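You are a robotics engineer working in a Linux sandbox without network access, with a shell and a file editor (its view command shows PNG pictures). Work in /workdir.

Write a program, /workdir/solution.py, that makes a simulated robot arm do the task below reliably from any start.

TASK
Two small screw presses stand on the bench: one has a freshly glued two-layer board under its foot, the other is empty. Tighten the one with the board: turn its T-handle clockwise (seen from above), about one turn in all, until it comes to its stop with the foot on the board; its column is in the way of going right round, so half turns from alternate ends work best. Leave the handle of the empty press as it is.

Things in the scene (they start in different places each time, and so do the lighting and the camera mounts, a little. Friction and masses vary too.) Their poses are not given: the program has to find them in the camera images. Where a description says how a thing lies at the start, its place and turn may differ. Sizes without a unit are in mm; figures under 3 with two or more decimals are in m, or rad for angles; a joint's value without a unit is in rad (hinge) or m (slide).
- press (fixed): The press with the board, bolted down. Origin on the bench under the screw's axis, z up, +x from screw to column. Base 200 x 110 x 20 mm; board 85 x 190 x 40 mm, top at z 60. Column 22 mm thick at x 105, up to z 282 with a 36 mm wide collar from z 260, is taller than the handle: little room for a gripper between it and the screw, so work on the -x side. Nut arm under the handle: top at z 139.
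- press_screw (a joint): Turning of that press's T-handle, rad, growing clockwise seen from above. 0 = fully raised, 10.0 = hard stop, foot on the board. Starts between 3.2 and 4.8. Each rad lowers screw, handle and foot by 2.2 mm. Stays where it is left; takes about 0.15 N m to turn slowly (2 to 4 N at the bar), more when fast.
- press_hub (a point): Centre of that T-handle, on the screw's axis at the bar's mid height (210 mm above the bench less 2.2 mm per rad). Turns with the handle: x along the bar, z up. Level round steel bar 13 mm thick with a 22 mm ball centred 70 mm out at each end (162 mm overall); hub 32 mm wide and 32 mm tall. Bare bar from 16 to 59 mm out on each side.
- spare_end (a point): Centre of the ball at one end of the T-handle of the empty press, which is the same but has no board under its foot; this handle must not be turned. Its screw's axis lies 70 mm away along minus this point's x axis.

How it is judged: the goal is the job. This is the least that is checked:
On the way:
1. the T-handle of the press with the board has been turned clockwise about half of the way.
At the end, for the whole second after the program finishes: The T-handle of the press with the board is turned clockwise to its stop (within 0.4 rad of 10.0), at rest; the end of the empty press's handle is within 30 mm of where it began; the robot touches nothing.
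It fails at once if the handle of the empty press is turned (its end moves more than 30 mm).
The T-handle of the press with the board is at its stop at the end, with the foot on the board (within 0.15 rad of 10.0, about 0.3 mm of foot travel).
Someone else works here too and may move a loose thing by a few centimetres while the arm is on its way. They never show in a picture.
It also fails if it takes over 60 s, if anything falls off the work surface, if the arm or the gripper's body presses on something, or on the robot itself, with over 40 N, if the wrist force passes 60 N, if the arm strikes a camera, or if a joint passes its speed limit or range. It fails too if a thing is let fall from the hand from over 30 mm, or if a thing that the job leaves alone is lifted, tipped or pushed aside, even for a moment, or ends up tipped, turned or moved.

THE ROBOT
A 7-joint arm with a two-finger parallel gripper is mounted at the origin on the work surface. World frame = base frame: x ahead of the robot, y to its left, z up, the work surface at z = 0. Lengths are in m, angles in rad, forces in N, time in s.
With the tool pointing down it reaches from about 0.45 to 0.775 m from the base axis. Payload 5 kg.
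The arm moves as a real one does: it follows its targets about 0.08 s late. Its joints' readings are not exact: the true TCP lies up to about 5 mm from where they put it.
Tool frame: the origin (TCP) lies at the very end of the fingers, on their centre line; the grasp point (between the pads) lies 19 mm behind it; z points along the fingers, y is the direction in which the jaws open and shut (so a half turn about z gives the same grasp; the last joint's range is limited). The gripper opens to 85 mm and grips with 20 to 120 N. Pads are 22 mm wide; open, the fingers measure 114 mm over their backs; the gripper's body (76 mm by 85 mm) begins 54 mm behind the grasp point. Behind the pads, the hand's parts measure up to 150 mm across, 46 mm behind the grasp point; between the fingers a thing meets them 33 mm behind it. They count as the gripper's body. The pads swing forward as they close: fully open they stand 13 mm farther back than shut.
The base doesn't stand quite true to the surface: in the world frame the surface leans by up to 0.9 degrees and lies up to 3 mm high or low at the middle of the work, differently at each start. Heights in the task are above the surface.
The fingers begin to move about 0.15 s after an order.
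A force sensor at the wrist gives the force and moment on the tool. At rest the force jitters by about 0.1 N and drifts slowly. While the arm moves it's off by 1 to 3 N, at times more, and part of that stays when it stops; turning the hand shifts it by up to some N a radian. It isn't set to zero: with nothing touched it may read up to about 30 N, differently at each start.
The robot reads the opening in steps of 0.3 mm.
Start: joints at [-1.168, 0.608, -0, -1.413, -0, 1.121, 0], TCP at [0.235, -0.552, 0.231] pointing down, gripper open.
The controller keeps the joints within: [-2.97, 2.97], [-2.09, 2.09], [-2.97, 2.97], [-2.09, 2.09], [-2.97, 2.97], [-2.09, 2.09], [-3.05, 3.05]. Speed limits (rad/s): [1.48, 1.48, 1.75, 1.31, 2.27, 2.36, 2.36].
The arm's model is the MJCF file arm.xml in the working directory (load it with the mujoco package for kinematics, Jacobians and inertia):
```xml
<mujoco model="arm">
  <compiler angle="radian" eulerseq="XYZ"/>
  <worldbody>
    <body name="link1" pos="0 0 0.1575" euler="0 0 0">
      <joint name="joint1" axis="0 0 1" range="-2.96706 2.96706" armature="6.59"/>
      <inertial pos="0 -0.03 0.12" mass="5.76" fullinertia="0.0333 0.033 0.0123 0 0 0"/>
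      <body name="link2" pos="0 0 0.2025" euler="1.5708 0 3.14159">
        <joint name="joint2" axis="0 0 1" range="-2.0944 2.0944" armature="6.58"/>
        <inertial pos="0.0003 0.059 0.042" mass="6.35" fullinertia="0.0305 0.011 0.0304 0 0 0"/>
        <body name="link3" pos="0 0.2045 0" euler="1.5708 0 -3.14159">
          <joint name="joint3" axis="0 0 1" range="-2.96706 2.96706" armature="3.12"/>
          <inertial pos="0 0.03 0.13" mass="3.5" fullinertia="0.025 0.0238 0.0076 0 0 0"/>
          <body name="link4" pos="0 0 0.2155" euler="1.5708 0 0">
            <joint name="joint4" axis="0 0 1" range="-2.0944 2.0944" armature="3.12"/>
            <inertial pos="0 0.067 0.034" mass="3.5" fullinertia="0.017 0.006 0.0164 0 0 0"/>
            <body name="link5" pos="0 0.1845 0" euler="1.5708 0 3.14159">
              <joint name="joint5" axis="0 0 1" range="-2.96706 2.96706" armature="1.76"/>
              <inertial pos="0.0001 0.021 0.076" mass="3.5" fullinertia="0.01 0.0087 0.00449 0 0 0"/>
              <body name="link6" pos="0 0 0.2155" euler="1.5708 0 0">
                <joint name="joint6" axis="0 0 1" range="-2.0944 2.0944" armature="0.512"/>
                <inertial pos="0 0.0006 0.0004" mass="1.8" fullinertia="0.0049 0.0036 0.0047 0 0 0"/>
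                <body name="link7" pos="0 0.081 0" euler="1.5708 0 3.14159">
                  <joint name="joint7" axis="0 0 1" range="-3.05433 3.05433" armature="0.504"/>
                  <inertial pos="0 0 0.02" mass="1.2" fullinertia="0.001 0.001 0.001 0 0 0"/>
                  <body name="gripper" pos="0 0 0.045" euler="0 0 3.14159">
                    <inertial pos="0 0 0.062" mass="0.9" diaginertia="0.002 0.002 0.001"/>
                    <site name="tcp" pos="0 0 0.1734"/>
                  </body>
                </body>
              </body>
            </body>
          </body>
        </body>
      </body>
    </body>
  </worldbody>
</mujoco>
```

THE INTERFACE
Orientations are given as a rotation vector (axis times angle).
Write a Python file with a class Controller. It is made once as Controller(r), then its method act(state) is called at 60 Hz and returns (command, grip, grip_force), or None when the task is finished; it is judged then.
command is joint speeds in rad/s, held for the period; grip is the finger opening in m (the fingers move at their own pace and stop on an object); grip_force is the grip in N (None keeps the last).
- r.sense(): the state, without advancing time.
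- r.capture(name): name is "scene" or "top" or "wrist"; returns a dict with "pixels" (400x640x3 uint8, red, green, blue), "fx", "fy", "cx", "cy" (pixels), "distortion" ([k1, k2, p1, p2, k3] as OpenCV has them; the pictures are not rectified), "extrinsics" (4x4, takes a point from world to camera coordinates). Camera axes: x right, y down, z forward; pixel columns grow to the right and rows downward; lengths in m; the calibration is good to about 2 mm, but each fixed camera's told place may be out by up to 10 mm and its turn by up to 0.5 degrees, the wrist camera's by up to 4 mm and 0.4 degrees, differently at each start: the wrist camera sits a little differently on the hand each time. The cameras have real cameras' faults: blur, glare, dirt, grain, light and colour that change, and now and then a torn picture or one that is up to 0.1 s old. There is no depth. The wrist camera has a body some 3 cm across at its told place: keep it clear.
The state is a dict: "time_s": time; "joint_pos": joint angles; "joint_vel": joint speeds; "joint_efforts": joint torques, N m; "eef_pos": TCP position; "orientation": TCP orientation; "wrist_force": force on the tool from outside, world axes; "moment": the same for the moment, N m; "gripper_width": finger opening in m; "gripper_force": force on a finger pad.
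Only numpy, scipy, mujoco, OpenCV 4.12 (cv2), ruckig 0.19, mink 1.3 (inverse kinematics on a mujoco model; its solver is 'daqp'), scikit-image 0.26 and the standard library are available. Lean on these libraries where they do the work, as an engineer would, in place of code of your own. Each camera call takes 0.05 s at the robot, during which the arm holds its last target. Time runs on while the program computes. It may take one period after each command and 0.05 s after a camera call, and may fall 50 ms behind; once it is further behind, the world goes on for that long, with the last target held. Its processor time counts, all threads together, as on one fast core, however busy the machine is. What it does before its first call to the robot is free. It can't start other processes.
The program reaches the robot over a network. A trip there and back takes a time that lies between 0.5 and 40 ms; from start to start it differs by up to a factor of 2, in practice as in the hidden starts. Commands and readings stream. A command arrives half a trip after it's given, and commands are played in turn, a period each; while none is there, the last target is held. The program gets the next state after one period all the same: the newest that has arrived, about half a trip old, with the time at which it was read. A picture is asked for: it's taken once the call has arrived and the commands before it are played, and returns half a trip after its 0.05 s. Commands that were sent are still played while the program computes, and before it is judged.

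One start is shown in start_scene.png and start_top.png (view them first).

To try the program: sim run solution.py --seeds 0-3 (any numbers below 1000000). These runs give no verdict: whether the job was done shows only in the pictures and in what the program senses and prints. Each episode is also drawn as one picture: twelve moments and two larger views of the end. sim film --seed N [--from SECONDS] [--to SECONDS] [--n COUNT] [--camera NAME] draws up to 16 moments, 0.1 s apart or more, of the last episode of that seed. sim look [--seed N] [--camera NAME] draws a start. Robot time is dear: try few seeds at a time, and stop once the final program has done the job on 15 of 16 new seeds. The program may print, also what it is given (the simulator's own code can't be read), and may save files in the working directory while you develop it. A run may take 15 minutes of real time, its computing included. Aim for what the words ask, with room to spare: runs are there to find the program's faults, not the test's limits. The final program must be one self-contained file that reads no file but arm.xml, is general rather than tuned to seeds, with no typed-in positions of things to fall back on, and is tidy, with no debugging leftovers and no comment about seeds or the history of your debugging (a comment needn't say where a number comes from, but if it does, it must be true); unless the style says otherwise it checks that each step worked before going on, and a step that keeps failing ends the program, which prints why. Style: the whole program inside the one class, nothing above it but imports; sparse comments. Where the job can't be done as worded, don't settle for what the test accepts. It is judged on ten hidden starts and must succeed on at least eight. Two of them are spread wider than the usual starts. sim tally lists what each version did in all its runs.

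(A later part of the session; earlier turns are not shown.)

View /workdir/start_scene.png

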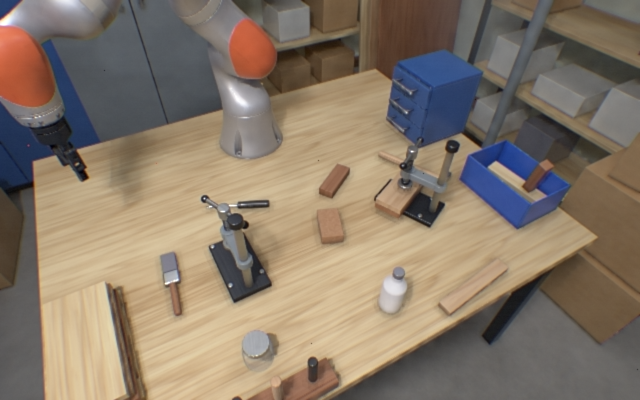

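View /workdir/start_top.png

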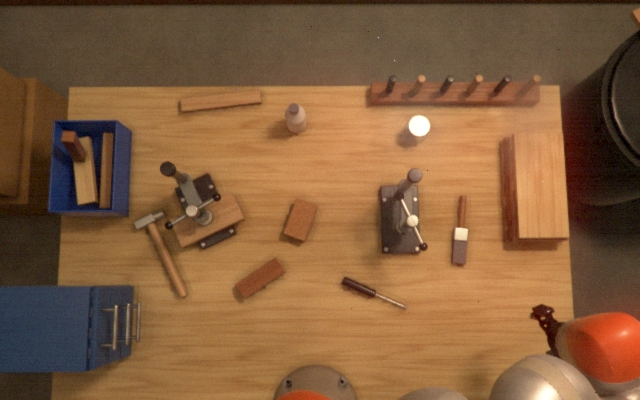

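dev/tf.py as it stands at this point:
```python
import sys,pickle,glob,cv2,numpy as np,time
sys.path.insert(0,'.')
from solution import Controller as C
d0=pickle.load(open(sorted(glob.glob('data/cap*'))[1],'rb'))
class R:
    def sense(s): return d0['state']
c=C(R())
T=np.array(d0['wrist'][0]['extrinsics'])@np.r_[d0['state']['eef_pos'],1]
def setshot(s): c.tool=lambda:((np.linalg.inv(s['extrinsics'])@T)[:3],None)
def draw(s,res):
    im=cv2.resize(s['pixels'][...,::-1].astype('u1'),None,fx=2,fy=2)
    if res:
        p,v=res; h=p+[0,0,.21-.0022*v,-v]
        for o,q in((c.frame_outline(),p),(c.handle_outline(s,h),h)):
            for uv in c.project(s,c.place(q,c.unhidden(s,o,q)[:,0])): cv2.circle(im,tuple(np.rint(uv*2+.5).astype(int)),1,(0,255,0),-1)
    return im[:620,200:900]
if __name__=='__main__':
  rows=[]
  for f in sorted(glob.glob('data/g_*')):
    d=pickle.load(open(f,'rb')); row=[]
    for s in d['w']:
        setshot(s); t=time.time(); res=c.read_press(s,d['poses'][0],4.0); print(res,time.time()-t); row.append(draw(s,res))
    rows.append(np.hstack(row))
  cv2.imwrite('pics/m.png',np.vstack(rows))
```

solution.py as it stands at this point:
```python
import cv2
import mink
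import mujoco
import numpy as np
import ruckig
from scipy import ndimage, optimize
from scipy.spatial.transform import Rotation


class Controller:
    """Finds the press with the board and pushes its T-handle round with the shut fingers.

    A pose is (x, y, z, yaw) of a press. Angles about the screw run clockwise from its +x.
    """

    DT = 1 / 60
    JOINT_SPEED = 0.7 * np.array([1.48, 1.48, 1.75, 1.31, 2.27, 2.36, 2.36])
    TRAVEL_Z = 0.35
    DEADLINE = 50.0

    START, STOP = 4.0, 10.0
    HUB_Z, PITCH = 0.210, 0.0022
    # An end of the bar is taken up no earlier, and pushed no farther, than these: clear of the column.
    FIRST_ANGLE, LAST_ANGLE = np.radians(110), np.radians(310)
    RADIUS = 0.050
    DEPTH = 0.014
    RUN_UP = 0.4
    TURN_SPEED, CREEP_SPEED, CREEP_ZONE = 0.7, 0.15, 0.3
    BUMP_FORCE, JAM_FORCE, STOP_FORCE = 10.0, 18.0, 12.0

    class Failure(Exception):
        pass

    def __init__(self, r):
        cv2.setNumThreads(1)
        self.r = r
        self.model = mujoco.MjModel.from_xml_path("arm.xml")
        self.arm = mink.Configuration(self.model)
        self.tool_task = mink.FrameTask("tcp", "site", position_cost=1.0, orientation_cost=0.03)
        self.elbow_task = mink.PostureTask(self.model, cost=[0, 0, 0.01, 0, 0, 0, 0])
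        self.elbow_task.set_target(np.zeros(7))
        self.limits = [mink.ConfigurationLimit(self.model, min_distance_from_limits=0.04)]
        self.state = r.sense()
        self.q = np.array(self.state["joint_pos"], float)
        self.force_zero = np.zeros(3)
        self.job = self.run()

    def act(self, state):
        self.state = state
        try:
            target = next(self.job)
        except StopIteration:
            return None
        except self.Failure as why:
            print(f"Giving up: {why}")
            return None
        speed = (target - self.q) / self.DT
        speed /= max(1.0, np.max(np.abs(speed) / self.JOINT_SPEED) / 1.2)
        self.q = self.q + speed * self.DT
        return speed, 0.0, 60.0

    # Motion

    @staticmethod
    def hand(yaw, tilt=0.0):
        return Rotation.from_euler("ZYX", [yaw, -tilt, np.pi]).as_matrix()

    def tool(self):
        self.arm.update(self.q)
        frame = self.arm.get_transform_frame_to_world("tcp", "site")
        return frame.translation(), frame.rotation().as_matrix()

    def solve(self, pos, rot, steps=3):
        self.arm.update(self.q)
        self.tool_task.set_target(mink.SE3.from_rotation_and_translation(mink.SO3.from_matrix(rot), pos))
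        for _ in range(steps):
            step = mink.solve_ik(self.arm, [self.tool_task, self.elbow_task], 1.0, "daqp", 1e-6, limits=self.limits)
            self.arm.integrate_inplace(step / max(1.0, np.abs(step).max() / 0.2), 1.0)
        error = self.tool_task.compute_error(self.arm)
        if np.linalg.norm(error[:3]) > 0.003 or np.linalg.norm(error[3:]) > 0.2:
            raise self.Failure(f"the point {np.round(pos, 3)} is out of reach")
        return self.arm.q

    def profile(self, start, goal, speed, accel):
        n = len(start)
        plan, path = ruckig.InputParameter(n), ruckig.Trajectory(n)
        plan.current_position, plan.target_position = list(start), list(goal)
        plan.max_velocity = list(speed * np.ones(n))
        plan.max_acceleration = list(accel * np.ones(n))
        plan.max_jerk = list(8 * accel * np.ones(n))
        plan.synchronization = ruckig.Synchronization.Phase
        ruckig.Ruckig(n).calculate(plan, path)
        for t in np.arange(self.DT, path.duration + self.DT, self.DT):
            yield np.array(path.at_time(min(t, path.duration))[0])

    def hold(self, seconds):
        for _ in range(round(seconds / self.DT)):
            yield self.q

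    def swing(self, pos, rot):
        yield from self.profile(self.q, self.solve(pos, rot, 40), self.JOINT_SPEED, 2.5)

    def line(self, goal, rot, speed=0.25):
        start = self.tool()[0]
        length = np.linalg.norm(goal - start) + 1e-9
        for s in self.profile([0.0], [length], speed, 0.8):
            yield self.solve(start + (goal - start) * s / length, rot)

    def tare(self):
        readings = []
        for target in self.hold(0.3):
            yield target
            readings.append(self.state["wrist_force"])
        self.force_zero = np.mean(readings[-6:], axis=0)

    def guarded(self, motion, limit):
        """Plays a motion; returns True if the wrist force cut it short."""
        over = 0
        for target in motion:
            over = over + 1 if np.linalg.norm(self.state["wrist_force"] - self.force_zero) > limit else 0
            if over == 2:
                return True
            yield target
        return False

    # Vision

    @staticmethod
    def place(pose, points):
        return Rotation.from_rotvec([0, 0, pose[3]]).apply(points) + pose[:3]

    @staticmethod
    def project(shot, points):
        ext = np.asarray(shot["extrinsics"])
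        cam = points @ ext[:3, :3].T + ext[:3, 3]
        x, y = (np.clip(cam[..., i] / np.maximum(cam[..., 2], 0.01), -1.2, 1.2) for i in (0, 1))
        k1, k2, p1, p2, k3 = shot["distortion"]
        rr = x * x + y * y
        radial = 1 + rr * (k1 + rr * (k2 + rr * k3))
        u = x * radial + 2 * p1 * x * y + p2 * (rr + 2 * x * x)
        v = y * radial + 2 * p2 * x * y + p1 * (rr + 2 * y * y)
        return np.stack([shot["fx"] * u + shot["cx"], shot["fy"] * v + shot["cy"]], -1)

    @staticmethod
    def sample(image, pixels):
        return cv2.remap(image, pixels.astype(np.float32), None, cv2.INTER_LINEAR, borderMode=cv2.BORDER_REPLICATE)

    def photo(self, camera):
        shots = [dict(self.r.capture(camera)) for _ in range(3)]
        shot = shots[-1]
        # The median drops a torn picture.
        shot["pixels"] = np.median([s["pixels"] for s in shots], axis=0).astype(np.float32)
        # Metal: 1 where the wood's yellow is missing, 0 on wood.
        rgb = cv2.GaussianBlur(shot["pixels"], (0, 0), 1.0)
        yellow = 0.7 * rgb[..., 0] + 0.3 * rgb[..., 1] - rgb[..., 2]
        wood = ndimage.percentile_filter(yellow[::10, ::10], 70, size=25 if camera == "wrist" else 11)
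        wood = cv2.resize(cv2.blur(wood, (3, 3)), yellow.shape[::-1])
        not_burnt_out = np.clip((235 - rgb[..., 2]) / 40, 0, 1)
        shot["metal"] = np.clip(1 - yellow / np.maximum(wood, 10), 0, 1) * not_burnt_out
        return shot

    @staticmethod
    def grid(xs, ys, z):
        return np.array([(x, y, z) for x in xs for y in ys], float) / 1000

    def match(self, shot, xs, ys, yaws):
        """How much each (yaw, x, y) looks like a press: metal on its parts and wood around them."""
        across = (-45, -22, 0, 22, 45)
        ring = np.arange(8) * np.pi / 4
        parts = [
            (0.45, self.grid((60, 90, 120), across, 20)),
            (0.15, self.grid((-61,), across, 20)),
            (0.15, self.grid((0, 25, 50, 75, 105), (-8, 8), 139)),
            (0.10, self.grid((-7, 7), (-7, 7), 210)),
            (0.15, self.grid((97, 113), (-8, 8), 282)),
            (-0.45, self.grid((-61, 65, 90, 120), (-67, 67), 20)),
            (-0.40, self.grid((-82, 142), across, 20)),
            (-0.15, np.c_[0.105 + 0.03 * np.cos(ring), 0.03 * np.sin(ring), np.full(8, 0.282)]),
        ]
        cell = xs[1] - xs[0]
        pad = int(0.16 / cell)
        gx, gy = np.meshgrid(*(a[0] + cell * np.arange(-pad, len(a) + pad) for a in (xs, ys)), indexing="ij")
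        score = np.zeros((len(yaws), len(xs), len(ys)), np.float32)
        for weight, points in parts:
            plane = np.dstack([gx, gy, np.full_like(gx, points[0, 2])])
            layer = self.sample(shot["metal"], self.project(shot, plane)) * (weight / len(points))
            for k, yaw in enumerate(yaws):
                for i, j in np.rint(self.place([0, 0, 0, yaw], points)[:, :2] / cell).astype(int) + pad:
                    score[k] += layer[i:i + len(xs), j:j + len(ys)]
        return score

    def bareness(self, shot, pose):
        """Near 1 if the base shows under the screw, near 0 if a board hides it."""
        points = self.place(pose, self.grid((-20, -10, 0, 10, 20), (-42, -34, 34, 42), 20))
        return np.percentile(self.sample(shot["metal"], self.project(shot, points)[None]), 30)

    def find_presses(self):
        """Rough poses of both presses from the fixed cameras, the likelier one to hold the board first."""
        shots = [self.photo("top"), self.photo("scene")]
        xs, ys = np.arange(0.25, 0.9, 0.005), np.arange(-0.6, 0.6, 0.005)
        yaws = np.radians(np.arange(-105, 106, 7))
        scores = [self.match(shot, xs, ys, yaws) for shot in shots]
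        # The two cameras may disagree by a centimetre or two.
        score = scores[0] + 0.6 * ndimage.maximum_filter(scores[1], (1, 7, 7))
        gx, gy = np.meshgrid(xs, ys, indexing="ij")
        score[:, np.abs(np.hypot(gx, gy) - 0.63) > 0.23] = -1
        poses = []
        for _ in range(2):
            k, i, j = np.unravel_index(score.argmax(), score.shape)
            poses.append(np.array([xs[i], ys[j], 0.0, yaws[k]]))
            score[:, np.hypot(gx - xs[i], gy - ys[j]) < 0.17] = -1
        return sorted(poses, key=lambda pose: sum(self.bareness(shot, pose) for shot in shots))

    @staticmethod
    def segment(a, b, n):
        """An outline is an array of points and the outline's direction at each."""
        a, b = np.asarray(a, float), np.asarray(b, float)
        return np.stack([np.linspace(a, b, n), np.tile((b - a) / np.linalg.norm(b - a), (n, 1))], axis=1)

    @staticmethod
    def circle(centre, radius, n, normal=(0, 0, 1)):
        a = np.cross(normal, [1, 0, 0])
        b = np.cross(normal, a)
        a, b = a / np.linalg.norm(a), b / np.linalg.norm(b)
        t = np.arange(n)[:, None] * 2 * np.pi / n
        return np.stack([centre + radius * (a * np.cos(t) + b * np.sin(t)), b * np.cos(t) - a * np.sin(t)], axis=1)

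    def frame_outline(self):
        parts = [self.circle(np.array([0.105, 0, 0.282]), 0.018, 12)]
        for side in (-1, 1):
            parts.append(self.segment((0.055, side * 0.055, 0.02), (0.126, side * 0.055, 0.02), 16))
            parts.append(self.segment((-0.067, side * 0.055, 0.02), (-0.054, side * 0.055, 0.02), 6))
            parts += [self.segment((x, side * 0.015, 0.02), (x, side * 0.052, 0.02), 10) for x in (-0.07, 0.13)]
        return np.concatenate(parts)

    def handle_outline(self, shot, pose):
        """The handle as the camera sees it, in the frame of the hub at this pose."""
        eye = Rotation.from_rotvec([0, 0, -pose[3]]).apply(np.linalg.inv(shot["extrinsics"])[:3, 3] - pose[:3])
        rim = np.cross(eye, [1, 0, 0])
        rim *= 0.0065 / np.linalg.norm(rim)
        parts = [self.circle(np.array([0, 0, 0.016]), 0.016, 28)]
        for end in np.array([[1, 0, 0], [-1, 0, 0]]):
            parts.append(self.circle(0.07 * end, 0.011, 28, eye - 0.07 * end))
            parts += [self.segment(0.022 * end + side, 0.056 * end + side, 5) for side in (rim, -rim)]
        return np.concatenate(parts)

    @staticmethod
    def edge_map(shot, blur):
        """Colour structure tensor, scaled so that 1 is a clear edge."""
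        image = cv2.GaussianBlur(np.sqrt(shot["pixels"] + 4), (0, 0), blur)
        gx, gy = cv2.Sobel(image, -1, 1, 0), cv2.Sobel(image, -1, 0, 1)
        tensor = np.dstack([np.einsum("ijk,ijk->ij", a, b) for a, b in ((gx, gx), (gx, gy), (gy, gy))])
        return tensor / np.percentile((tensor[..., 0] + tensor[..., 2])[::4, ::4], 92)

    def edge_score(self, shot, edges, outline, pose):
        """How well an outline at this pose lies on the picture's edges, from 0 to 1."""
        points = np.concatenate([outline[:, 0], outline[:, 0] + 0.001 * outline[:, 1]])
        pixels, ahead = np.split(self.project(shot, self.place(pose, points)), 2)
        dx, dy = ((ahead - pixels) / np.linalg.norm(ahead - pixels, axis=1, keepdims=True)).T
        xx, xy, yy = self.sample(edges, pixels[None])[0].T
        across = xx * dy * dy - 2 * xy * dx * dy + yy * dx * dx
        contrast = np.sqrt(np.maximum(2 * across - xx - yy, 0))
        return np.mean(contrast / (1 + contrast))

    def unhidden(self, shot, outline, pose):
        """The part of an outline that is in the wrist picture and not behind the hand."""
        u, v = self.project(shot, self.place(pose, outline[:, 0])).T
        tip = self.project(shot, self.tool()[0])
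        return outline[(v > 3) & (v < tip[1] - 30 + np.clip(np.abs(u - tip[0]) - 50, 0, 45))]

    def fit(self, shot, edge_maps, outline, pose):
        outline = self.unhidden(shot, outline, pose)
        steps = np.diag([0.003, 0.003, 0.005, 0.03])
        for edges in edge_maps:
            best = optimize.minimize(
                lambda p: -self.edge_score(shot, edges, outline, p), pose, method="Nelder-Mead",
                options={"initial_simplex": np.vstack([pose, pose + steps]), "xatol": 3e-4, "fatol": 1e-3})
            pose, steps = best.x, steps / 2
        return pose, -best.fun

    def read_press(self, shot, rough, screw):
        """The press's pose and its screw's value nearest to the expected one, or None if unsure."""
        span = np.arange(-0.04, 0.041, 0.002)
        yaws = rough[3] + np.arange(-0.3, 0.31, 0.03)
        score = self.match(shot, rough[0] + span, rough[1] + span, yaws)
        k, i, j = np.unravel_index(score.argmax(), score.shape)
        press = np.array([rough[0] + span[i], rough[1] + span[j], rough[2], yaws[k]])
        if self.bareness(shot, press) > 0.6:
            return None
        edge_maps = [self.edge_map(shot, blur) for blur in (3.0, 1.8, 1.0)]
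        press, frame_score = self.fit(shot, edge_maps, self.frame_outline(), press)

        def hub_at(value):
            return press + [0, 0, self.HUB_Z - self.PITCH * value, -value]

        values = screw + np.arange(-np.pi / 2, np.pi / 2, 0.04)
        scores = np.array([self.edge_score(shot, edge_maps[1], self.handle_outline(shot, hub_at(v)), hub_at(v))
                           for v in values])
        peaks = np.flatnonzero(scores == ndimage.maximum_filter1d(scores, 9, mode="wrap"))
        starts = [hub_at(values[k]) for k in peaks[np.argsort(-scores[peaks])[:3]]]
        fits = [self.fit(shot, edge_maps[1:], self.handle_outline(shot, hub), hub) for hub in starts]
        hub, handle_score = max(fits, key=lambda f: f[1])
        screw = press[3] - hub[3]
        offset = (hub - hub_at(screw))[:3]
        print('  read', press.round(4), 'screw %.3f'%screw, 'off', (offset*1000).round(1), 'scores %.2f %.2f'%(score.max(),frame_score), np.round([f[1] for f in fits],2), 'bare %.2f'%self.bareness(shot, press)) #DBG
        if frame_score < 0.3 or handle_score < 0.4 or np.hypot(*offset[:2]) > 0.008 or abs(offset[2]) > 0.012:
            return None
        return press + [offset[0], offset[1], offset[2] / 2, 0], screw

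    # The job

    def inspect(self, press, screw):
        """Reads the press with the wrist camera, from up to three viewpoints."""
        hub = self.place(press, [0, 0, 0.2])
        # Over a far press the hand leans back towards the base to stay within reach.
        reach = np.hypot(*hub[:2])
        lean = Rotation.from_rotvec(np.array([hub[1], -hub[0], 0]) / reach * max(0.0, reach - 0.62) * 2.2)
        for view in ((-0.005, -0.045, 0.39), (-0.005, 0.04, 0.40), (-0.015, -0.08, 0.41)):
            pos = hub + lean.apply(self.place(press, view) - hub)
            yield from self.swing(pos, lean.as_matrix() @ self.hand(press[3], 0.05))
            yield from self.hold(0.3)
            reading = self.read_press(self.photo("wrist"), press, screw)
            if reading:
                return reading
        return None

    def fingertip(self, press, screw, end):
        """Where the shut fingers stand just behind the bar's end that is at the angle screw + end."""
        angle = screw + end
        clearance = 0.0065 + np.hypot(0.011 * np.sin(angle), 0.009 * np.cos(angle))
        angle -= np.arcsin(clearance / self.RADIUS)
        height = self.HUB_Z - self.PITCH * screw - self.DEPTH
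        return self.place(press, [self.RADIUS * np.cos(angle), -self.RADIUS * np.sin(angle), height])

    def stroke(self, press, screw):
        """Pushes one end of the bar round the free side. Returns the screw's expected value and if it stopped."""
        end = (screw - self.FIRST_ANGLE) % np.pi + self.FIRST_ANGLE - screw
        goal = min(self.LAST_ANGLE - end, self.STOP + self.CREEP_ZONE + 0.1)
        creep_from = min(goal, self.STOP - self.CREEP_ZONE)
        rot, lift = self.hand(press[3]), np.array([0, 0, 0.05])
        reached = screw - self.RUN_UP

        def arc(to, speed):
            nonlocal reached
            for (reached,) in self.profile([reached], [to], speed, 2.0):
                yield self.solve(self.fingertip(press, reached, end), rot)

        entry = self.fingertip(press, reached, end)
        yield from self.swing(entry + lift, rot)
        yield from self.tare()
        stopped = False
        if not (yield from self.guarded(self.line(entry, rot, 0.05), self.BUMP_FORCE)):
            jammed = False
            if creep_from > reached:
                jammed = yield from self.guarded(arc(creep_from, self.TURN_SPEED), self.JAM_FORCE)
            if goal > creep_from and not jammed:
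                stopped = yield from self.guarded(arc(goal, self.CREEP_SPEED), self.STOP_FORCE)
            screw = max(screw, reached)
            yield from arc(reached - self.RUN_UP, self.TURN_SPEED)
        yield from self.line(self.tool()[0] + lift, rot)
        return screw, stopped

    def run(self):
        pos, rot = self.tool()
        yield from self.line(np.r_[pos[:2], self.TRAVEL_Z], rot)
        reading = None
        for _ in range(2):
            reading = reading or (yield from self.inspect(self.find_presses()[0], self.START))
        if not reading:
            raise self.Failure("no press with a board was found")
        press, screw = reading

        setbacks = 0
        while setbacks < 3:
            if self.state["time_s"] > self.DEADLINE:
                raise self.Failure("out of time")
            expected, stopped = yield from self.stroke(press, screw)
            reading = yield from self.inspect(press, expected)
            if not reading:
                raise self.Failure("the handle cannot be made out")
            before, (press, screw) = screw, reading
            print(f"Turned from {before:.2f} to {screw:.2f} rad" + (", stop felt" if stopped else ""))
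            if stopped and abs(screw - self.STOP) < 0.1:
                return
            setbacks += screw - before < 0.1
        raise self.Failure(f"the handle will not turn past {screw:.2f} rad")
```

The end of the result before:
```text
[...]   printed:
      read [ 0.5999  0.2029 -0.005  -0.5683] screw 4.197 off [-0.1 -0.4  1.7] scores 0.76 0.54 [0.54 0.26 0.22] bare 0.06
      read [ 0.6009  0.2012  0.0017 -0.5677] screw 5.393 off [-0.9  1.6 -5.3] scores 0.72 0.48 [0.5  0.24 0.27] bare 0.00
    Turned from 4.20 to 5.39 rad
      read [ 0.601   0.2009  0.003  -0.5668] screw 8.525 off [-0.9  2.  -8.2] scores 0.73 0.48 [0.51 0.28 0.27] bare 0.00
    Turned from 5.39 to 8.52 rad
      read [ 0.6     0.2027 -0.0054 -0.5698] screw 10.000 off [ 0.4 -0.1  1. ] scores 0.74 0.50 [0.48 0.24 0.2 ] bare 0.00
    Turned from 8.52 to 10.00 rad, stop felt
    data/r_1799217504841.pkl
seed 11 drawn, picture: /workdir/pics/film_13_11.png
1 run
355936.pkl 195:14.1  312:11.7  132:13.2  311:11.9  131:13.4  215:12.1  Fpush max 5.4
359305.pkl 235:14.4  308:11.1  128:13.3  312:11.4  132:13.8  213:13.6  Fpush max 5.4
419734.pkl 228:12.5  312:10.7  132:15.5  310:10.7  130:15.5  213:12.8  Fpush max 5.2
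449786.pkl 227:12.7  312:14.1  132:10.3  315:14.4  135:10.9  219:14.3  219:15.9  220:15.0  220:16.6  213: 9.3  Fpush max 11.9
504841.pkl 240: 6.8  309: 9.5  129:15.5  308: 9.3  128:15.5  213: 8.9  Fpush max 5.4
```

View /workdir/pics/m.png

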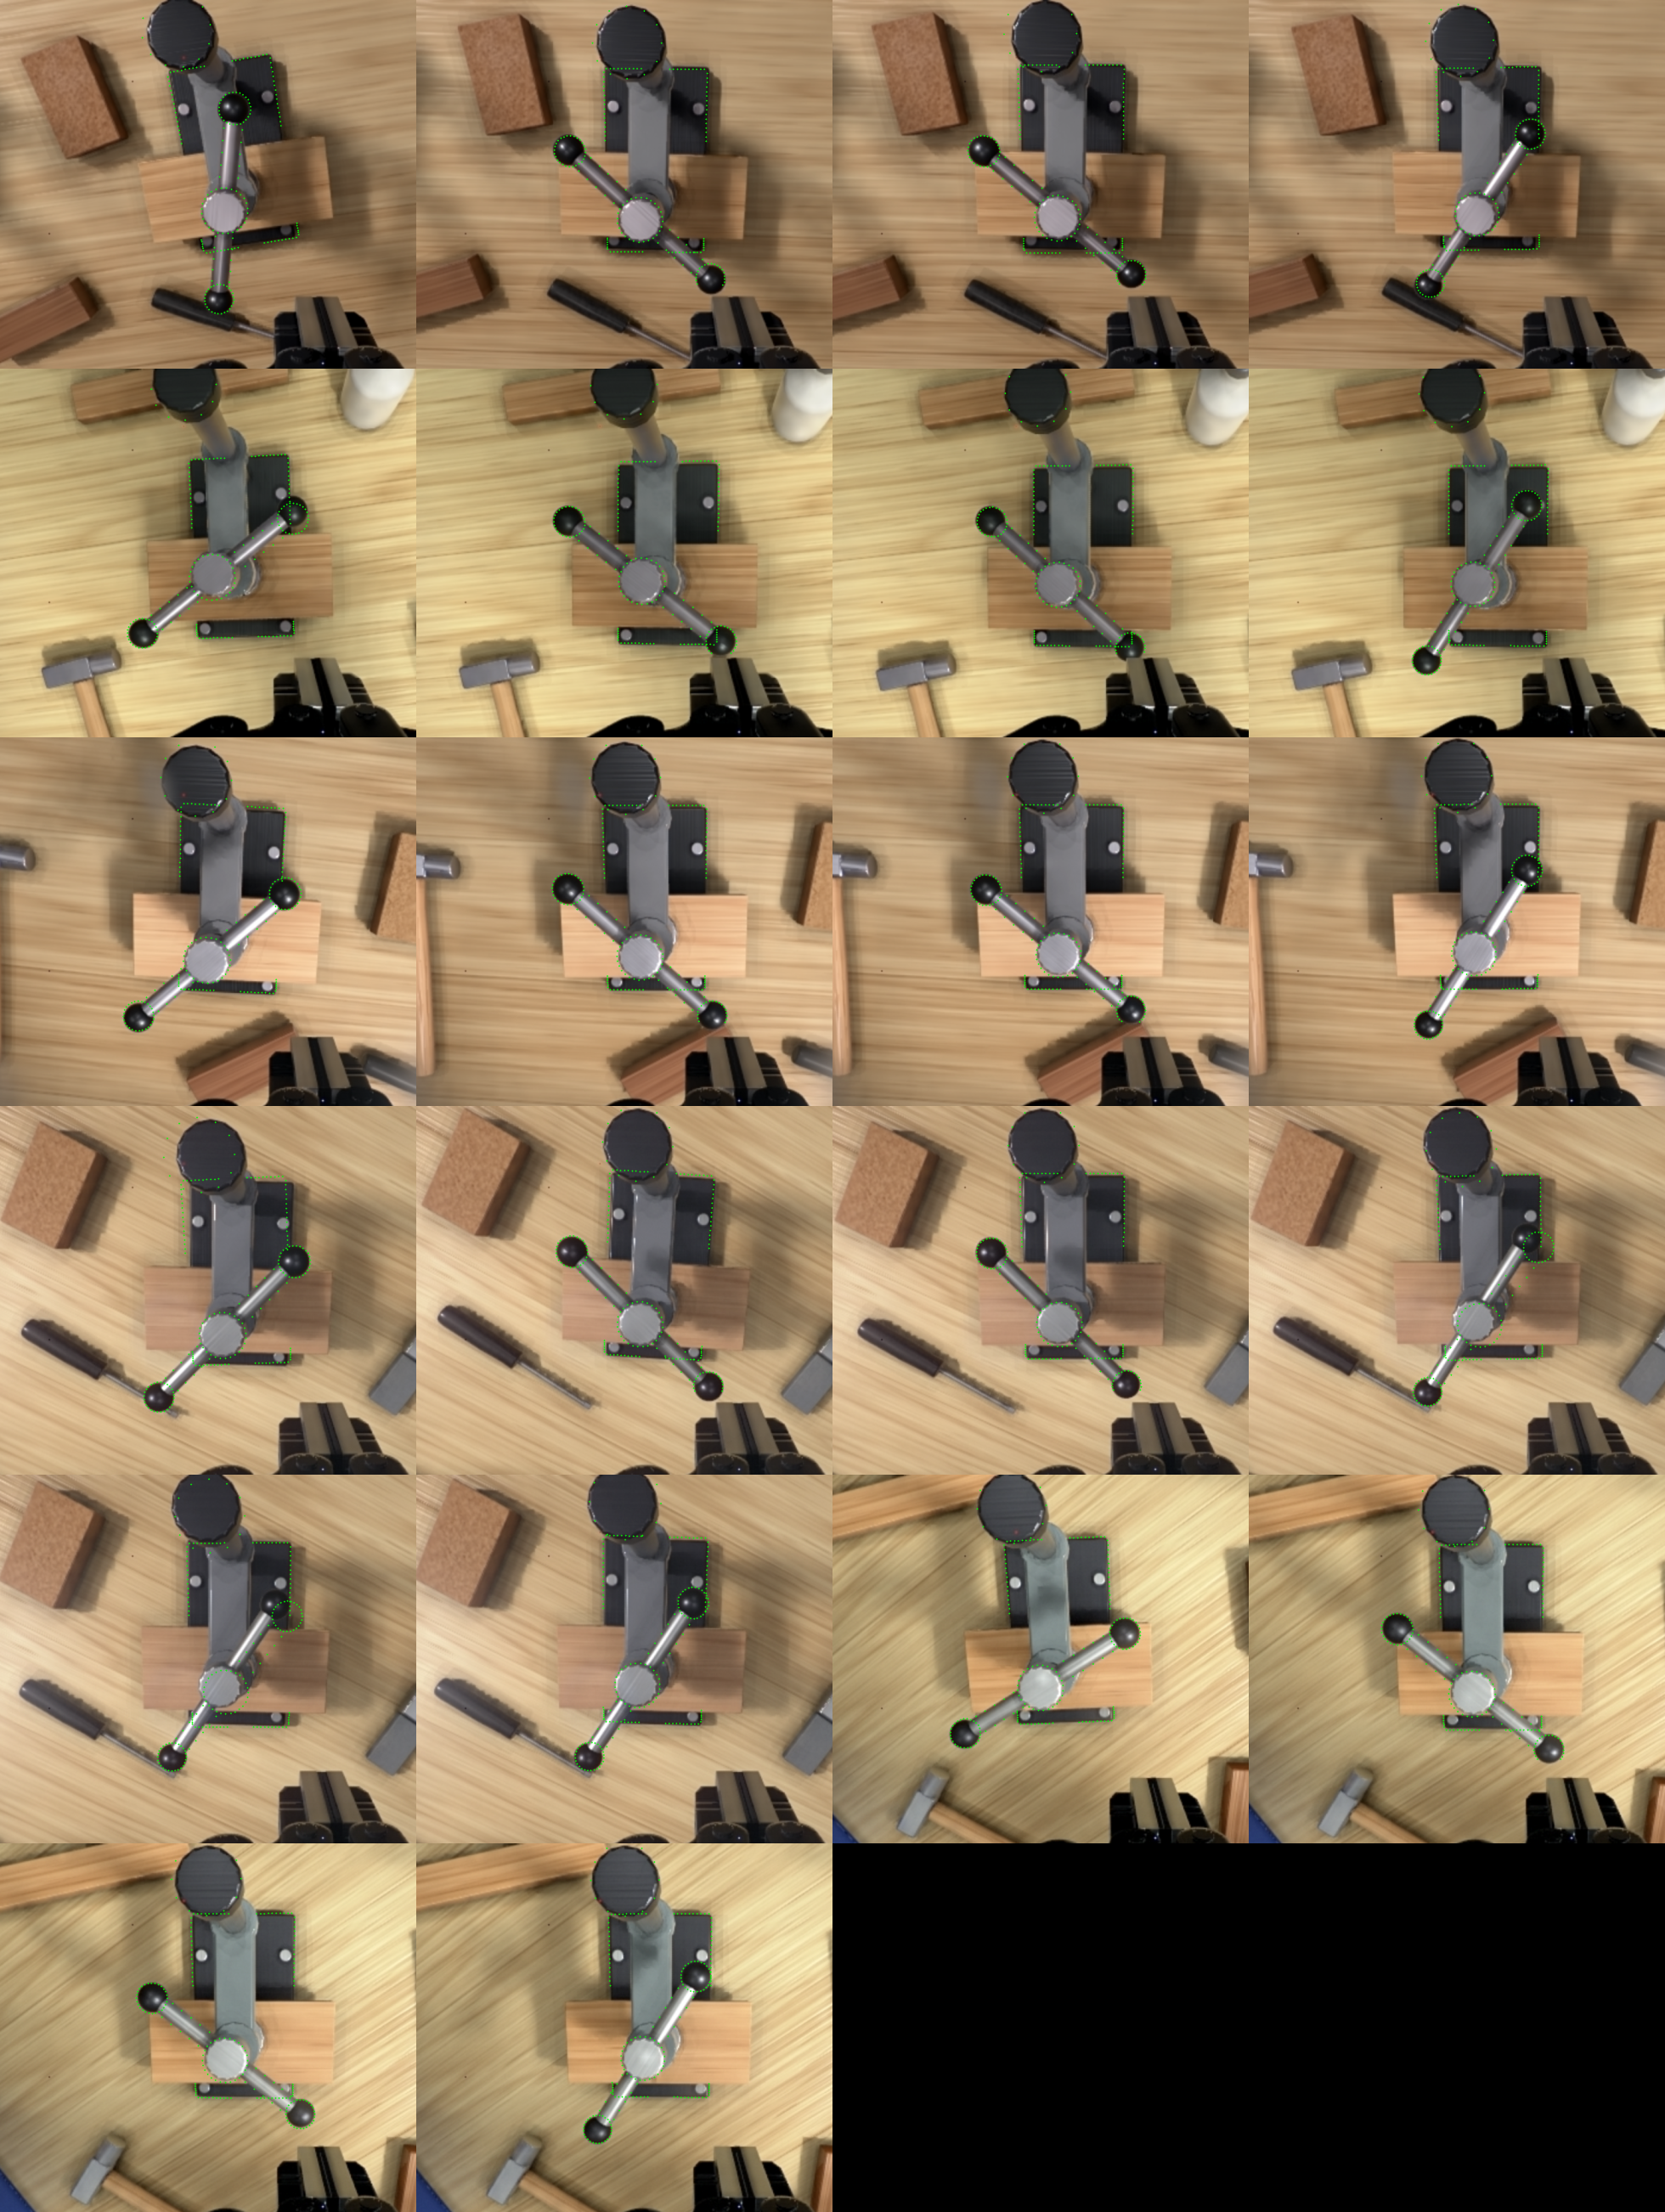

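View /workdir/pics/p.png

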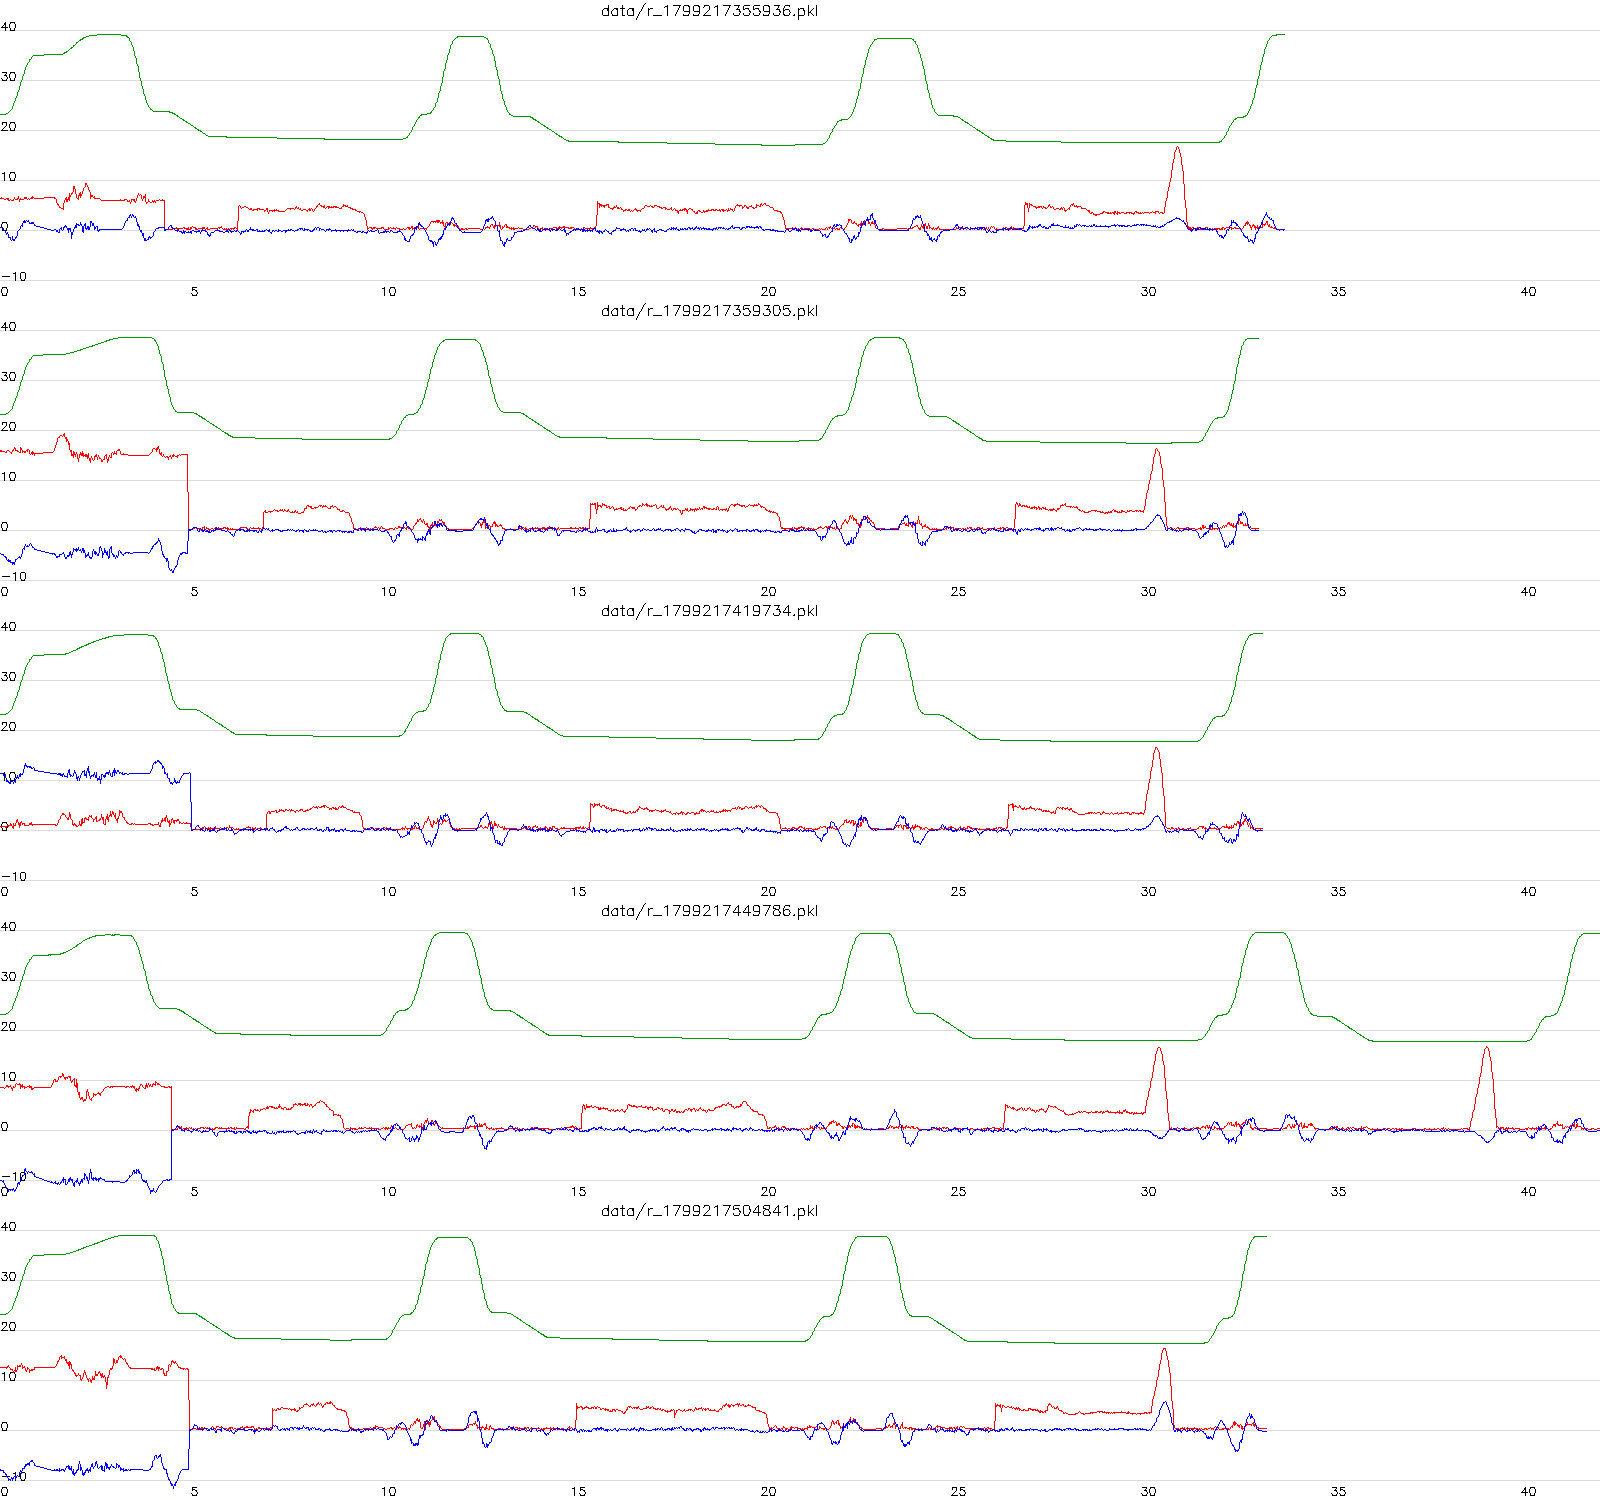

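```bash
cd /workdir; python - <<'E'
s=open('solution.py').read()
def between(a,b,new):
    global s
    i=s.index(a); j=s.index(b,i); s=s[:i]+new+s[j:]
between("    @staticmethod\n    def edge_map","    def unhidden",'''    @staticmethod
    def edge_map(shot, blur):
        """Colour structure tensor, scaled so that 1 is a clear edge."""
        image = cv2.GaussianBlur(np.log(shot["pixels"] + LOGC), (0, 0), blur)
        gx, gy = cv2.Sobel(image, -1, 1, 0), cv2.Sobel(image, -1, 0, 1)
        tensor = np.dstack([np.einsum("ijk,ijk->ij", a, b) for a, b in ((gx, gx), (gx, gy), (gy, gy))])
        return tensor / np.percentile((tensor[..., 0] + tensor[..., 2])[:240:3, ::3], PCT)

    def edge_scores(self, shot, edges, outline, poses):
        """How well an outline lies on the picture's edges at each of the poses, from 0 to 1."""
        points = np.concatenate([outline[:, 0], outline[:, 0] + 0.001 * outline[:, 1]])
        turns = Rotation.from_rotvec(poses[:, 3:] * [0, 0, 1]).as_matrix()
        world = points @ turns.transpose(0, 2, 1) + poses[:, None, :3]
        pixels, ahead = np.split(self.project(shot, world), 2, axis=1)
        dx, dy = np.moveaxis(ahead - pixels, -1, 0)
        xx, xy, yy = np.moveaxis(self.sample(edges, pixels), -1, 0)
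        across = (xx * dy * dy - 2 * xy * dx * dy + yy * dx * dx) / (dx * dx + dy * dy + 1e-12)
        contrast = np.sqrt(np.maximum(2 * across - xx - yy, 0))
        return np.mean(contrast / (1 + contrast), axis=1)

''')
between("    def fit(","    # The job",'''    def fit(self, shot, edges, outline, pose, slack):
        outline = self.unhidden(shot, outline, pose)
        if len(outline) < 30:
            return pose, 0.0
        best = optimize.differential_evolution(
            lambda poses: -self.edge_scores(shot, edges, outline, poses.T), np.c_[pose - slack, pose + slack],
            strategy="randtobest1bin", popsize=20, maxiter=50, tol=0.003, x0=pose, seed=0,
            vectorized=True, updating="deferred", polish=False)
        return best.x, -best.fun

    def read_press(self, shot, rough, screw):
        """The press's pose and its screw's value within a quarter turn of the expected one; None if unsure."""
        span = np.arange(-0.05, 0.051, 0.002)
        yaws = rough[3] + np.arange(-0.36, 0.37, 0.03)
        score = self.match(shot, rough[0] + span, rough[1] + span, yaws)
        k, i, j = np.unravel_index(score.argmax(), score.shape)
        press = np.array([rough[0] + span[i], rough[1] + span[j], 0.0, yaws[k]])
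        edges = self.edge_map(shot, BLUR)
        press, frame_score = self.fit(shot, edges, self.frame_outline(), press, [0.01, 0.01, 0.01, 0.1])
        if frame_score < 0.3 or self.bareness(shot, press) > 0.7:
            return None

        def hub_at(value):
            return press + [0, 0, self.HUB_Z - self.PITCH * value, -value]

        values = screw + np.arange(-np.pi / 2, np.pi / 2, 0.03)
        hubs = np.array([hub_at(value) for value in values])
        soft_edges = self.edge_map(shot, 2.0)
        scores = np.concatenate([
            self.edge_scores(shot, soft_edges, self.handle_outline(shot, hub), hub[None]) for hub in hubs])
        peaks = np.flatnonzero(scores == ndimage.maximum_filter1d(scores, 21, mode="wrap"))
        fits = [self.fit(shot, edges, self.handle_outline(shot, hub), hub, [0.008, 0.008, 0.012, 0.12])
                for hub in hubs[peaks[np.argsort(-scores[peaks])[:3]]]]
        (hub, handle_score), *rivals = sorted(fits, key=lambda fit: -fit[1])
        screw = press[3] - hub[3]
        offset = (hub - hub_at(screw))[:3]
        self.dbg=(press.copy(),screw,offset,frame_score,handle_score,max([f[1] for f in rivals]+[0]),self.bareness(shot,press)); print('  read', press.round(4), 'screw %.3f'%screw, 'off', (offset*1000).round(1), 'scores %.2f %.2f'%(score.max(),frame_score), np.round([f[1] for f in fits],2), 'bare %.2f'%self.bareness(shot, press)) #DBG
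        if handle_score < 0.33 or any(handle_score < 1.1 * rival for _, rival in rivals):
            return None
        return press + np.r_[offset * [1, 1, 0.5], 0], screw

''')
between("    def bareness","    def find_presses",'''    def bareness(self, shot, pose):
        """Near 1 if the base shows under the screw as it does by the column, near 0 if a board hides it."""
        under, rear = (
            self.sample(shot["metal"], self.project(shot, self.place(pose, self.grid(xs, (-42, -34, 34, 42), 20)))[None])
            for xs in ((-20, -10, 0, 10, 20), (70, 90, 110)))
        return np.percentile(under, 30) / max(np.median(rear), 0.5)

''')
between("        angle = screw + end\n","        height =","        angle = screw + end - np.arcsin(self.STANDOFF / self.RADIUS)\n")
s=s.replace("    DEPTH = 0.014\n","    DEPTH = 0.014\n    STANDOFF = 0.019\n").replace("RUN_UP = 0.4","RUN_UP = 0.35").replace("DEADLINE = 50.0","DEADLINE = 46.0")
s=s.replace("BUMP_FORCE, JAM_FORCE, STOP_FORCE = 10.0, 18.0, 12.0","BUMP_FORCE, STOP_FORCE = 8.0, 13.0").replace("self.JAM_FORCE","self.STOP_FORCE")
between("        reading = None\n","        press, screw = reading",'''        for rough in self.find_presses():
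            reading = yield from self.inspect(rough, self.START)
            if reading:
                break
        else:
            raise self.Failure("no press with a board was found")
''')
s=s.replace("stopped and abs(screw - self.STOP) < 0.1","stopped and screw > self.STOP - 0.1")
s=s.replace("\n\nclass Controller","LOGC,PCT,BLUR=20,92,1.2\n\nclass Controller",1)
open('solution.py','w').write(s)
E
cat > dev/tv.py <<'E'
import sys,io,contextlib; sys.path.insert(0,'dev')
from tf import *
import solution as S
np.set_printoptions(precision=3,suppress=True,linewidth=200)
runs=[pickle.load(open(f,'rb'))[1] for f in sorted(glob.glob('data/r_*'))]
for cfg in eval(sys.argv[1]):
    S.LOGC,S.PCT,S.BLUR=cfg; fin=[];dev=[];al=[];t=time.time();n=0;rej=0
    for R_ in runs:
        P=[]
        for s,rough,v,res in R_:
            s=dict(s,pixels=s['pixels'].astype('f4'),metal=s['metal'].astype('f4')); setshot(s); n+=1
            with contextlib.redirect_stdout(io.StringIO()): r=c.read_press(s,rough,v)
            if r is None: rej+=1; continue
            P.append(r[0]); al.append(np.r_[c.dbg[2]*1000,c.dbg[3:],c.dbg[4]/c.dbg[5]])
            if r[1]>9.5: fin.append(r[1]-10)
        dev.append(np.ptp(P,0))
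    print(cfg,'rej',rej,'t %.2f'%((time.time()-t)/n),'final',np.array(fin)); print('  spread max',np.max(dev,0)*1000,'mean',np.mean(dev,0)*1000); print('  min',np.min(al,0),'max',np.max(al,0))
E
export OMP_NUM_THREADS=1; for c in "[(10,92,1.2),(30,92,1.2)]" "[(80,92,1.2),(30,92,0.8)]" "[(30,97,1.2),(30,92,1.6)]" "[(30,97,0.8),(80,97,1.0)]"; do python dev/tv.py "$c" > /tmp/o_$(echo $c|md5sum|cut -c1-5) 2>&1 & done; wait; cat /tmp/o_*
```

```text
(30, 97, 0.8) rej 0 t 0.49 final [-0.001 -0.003  0.     0.001  0.005  0.004 -0.002  0.001  0.002]
  spread max [2.531 1.727 4.139 7.142] mean [1.266 0.782 2.432 3.727]
  min [-2.934 -4.556 -6.61   0.387  0.39   0.137  0.     1.716] max [2.707 2.252 6.197 0.56  0.505 0.271 0.301 3.038]
(80, 97, 1.0) rej 0 t 0.48 final [ 0.001  0.019  0.001 -0.     0.002  0.004  0.019  0.003  0.005]
  spread max [ 4.927  1.966  7.674 20.483] mean [1.611 0.997 2.899 7.109]
  min [ -3.693  -5.003 -11.622   0.373   0.372   0.141   0.      1.675] max [2.689 3.353 6.744 0.532 0.508 0.278 0.301 2.969]
(10, 92, 1.2) rej 0 t 0.51 final [ 0.003  0.022  0.001 -0.006  0.009  0.    -0.001  0.015  0.003]
  spread max [ 6.688  1.287  8.955 24.22 ] mean [2.013 0.764 2.956 9.008]
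  min [ -3.944  -4.98  -11.916   0.492   0.488   0.196   0.      1.569] max [3.279 3.192 8.978 0.702 0.608 0.371 0.301 2.579]
(30, 92, 1.2) rej 0 t 0.46 final [ 0.003  0.02  -0.    -0.006  0.03   0.001 -0.002  0.016  0.005]
  spread max [ 6.748  2.058  9.175 28.362] mean [ 2.027  0.86   3.13  13.079]
  min [ -3.843  -4.935 -10.805   0.484   0.484   0.201   0.      1.559] max [3.176 3.043 6.6   0.695 0.609 0.374 0.303 2.573]
(80, 92, 1.2) rej 0 t 0.53 final [ 0.004  0.019 -0.001 -0.003  0.013  0.002  0.002  0.004  0.004]
  spread max [ 2.04   2.099  4.049 25.667] mean [ 1.236  1.039  2.668 10.476]
  min [-3.182 -4.936 -7.649  0.471  0.477  0.207  0.     1.534] max [3.131 2.912 6.83  0.679 0.613 0.382 0.302 2.591]
(30, 92, 0.8) rej 0 t 0.48 final [ 0.003 -0.002 -0.    -0.     0.002  0.    -0.001  0.003  0.004]
  spread max [ 2.33   1.811  4.274 15.505] mean [1.466 1.017 2.684 8.028]
  min [-2.675 -4.791 -7.788  0.524  0.506  0.219  0.     1.578] max [3.142 2.082 7.535 0.722 0.619 0.381 0.301 2.515]
(30, 97, 1.2) rej 0 t 0.46 final [ 0.003  0.021  0.001 -0.003  0.003  0.005  0.02   0.006  0.004]
  spread max [ 5.086  2.075  6.483 25.113] mean [1.589 0.996 2.662 8.217]
  min [ -4.057  -4.678 -11.947   0.362   0.368   0.144   0.      1.686] max [2.648 3.085 6.797 0.532 0.499 0.277 0.302 2.795]
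(30, 92, 1.6) rej 0 t 0.47 final [ 0.019  0.019  0.001 -0.006  0.011  0.026  0.021  0.029  0.029]
  spread max [ 1.884  1.299  2.594 37.142] mean [ 1.174  0.877  2.301 21.948]
  min [-1.991 -5.469 -4.227  0.452  0.438  0.189  0.     1.559] max [3.01  4.197 7.447 0.665 0.599 0.341 0.305 2.567]
```

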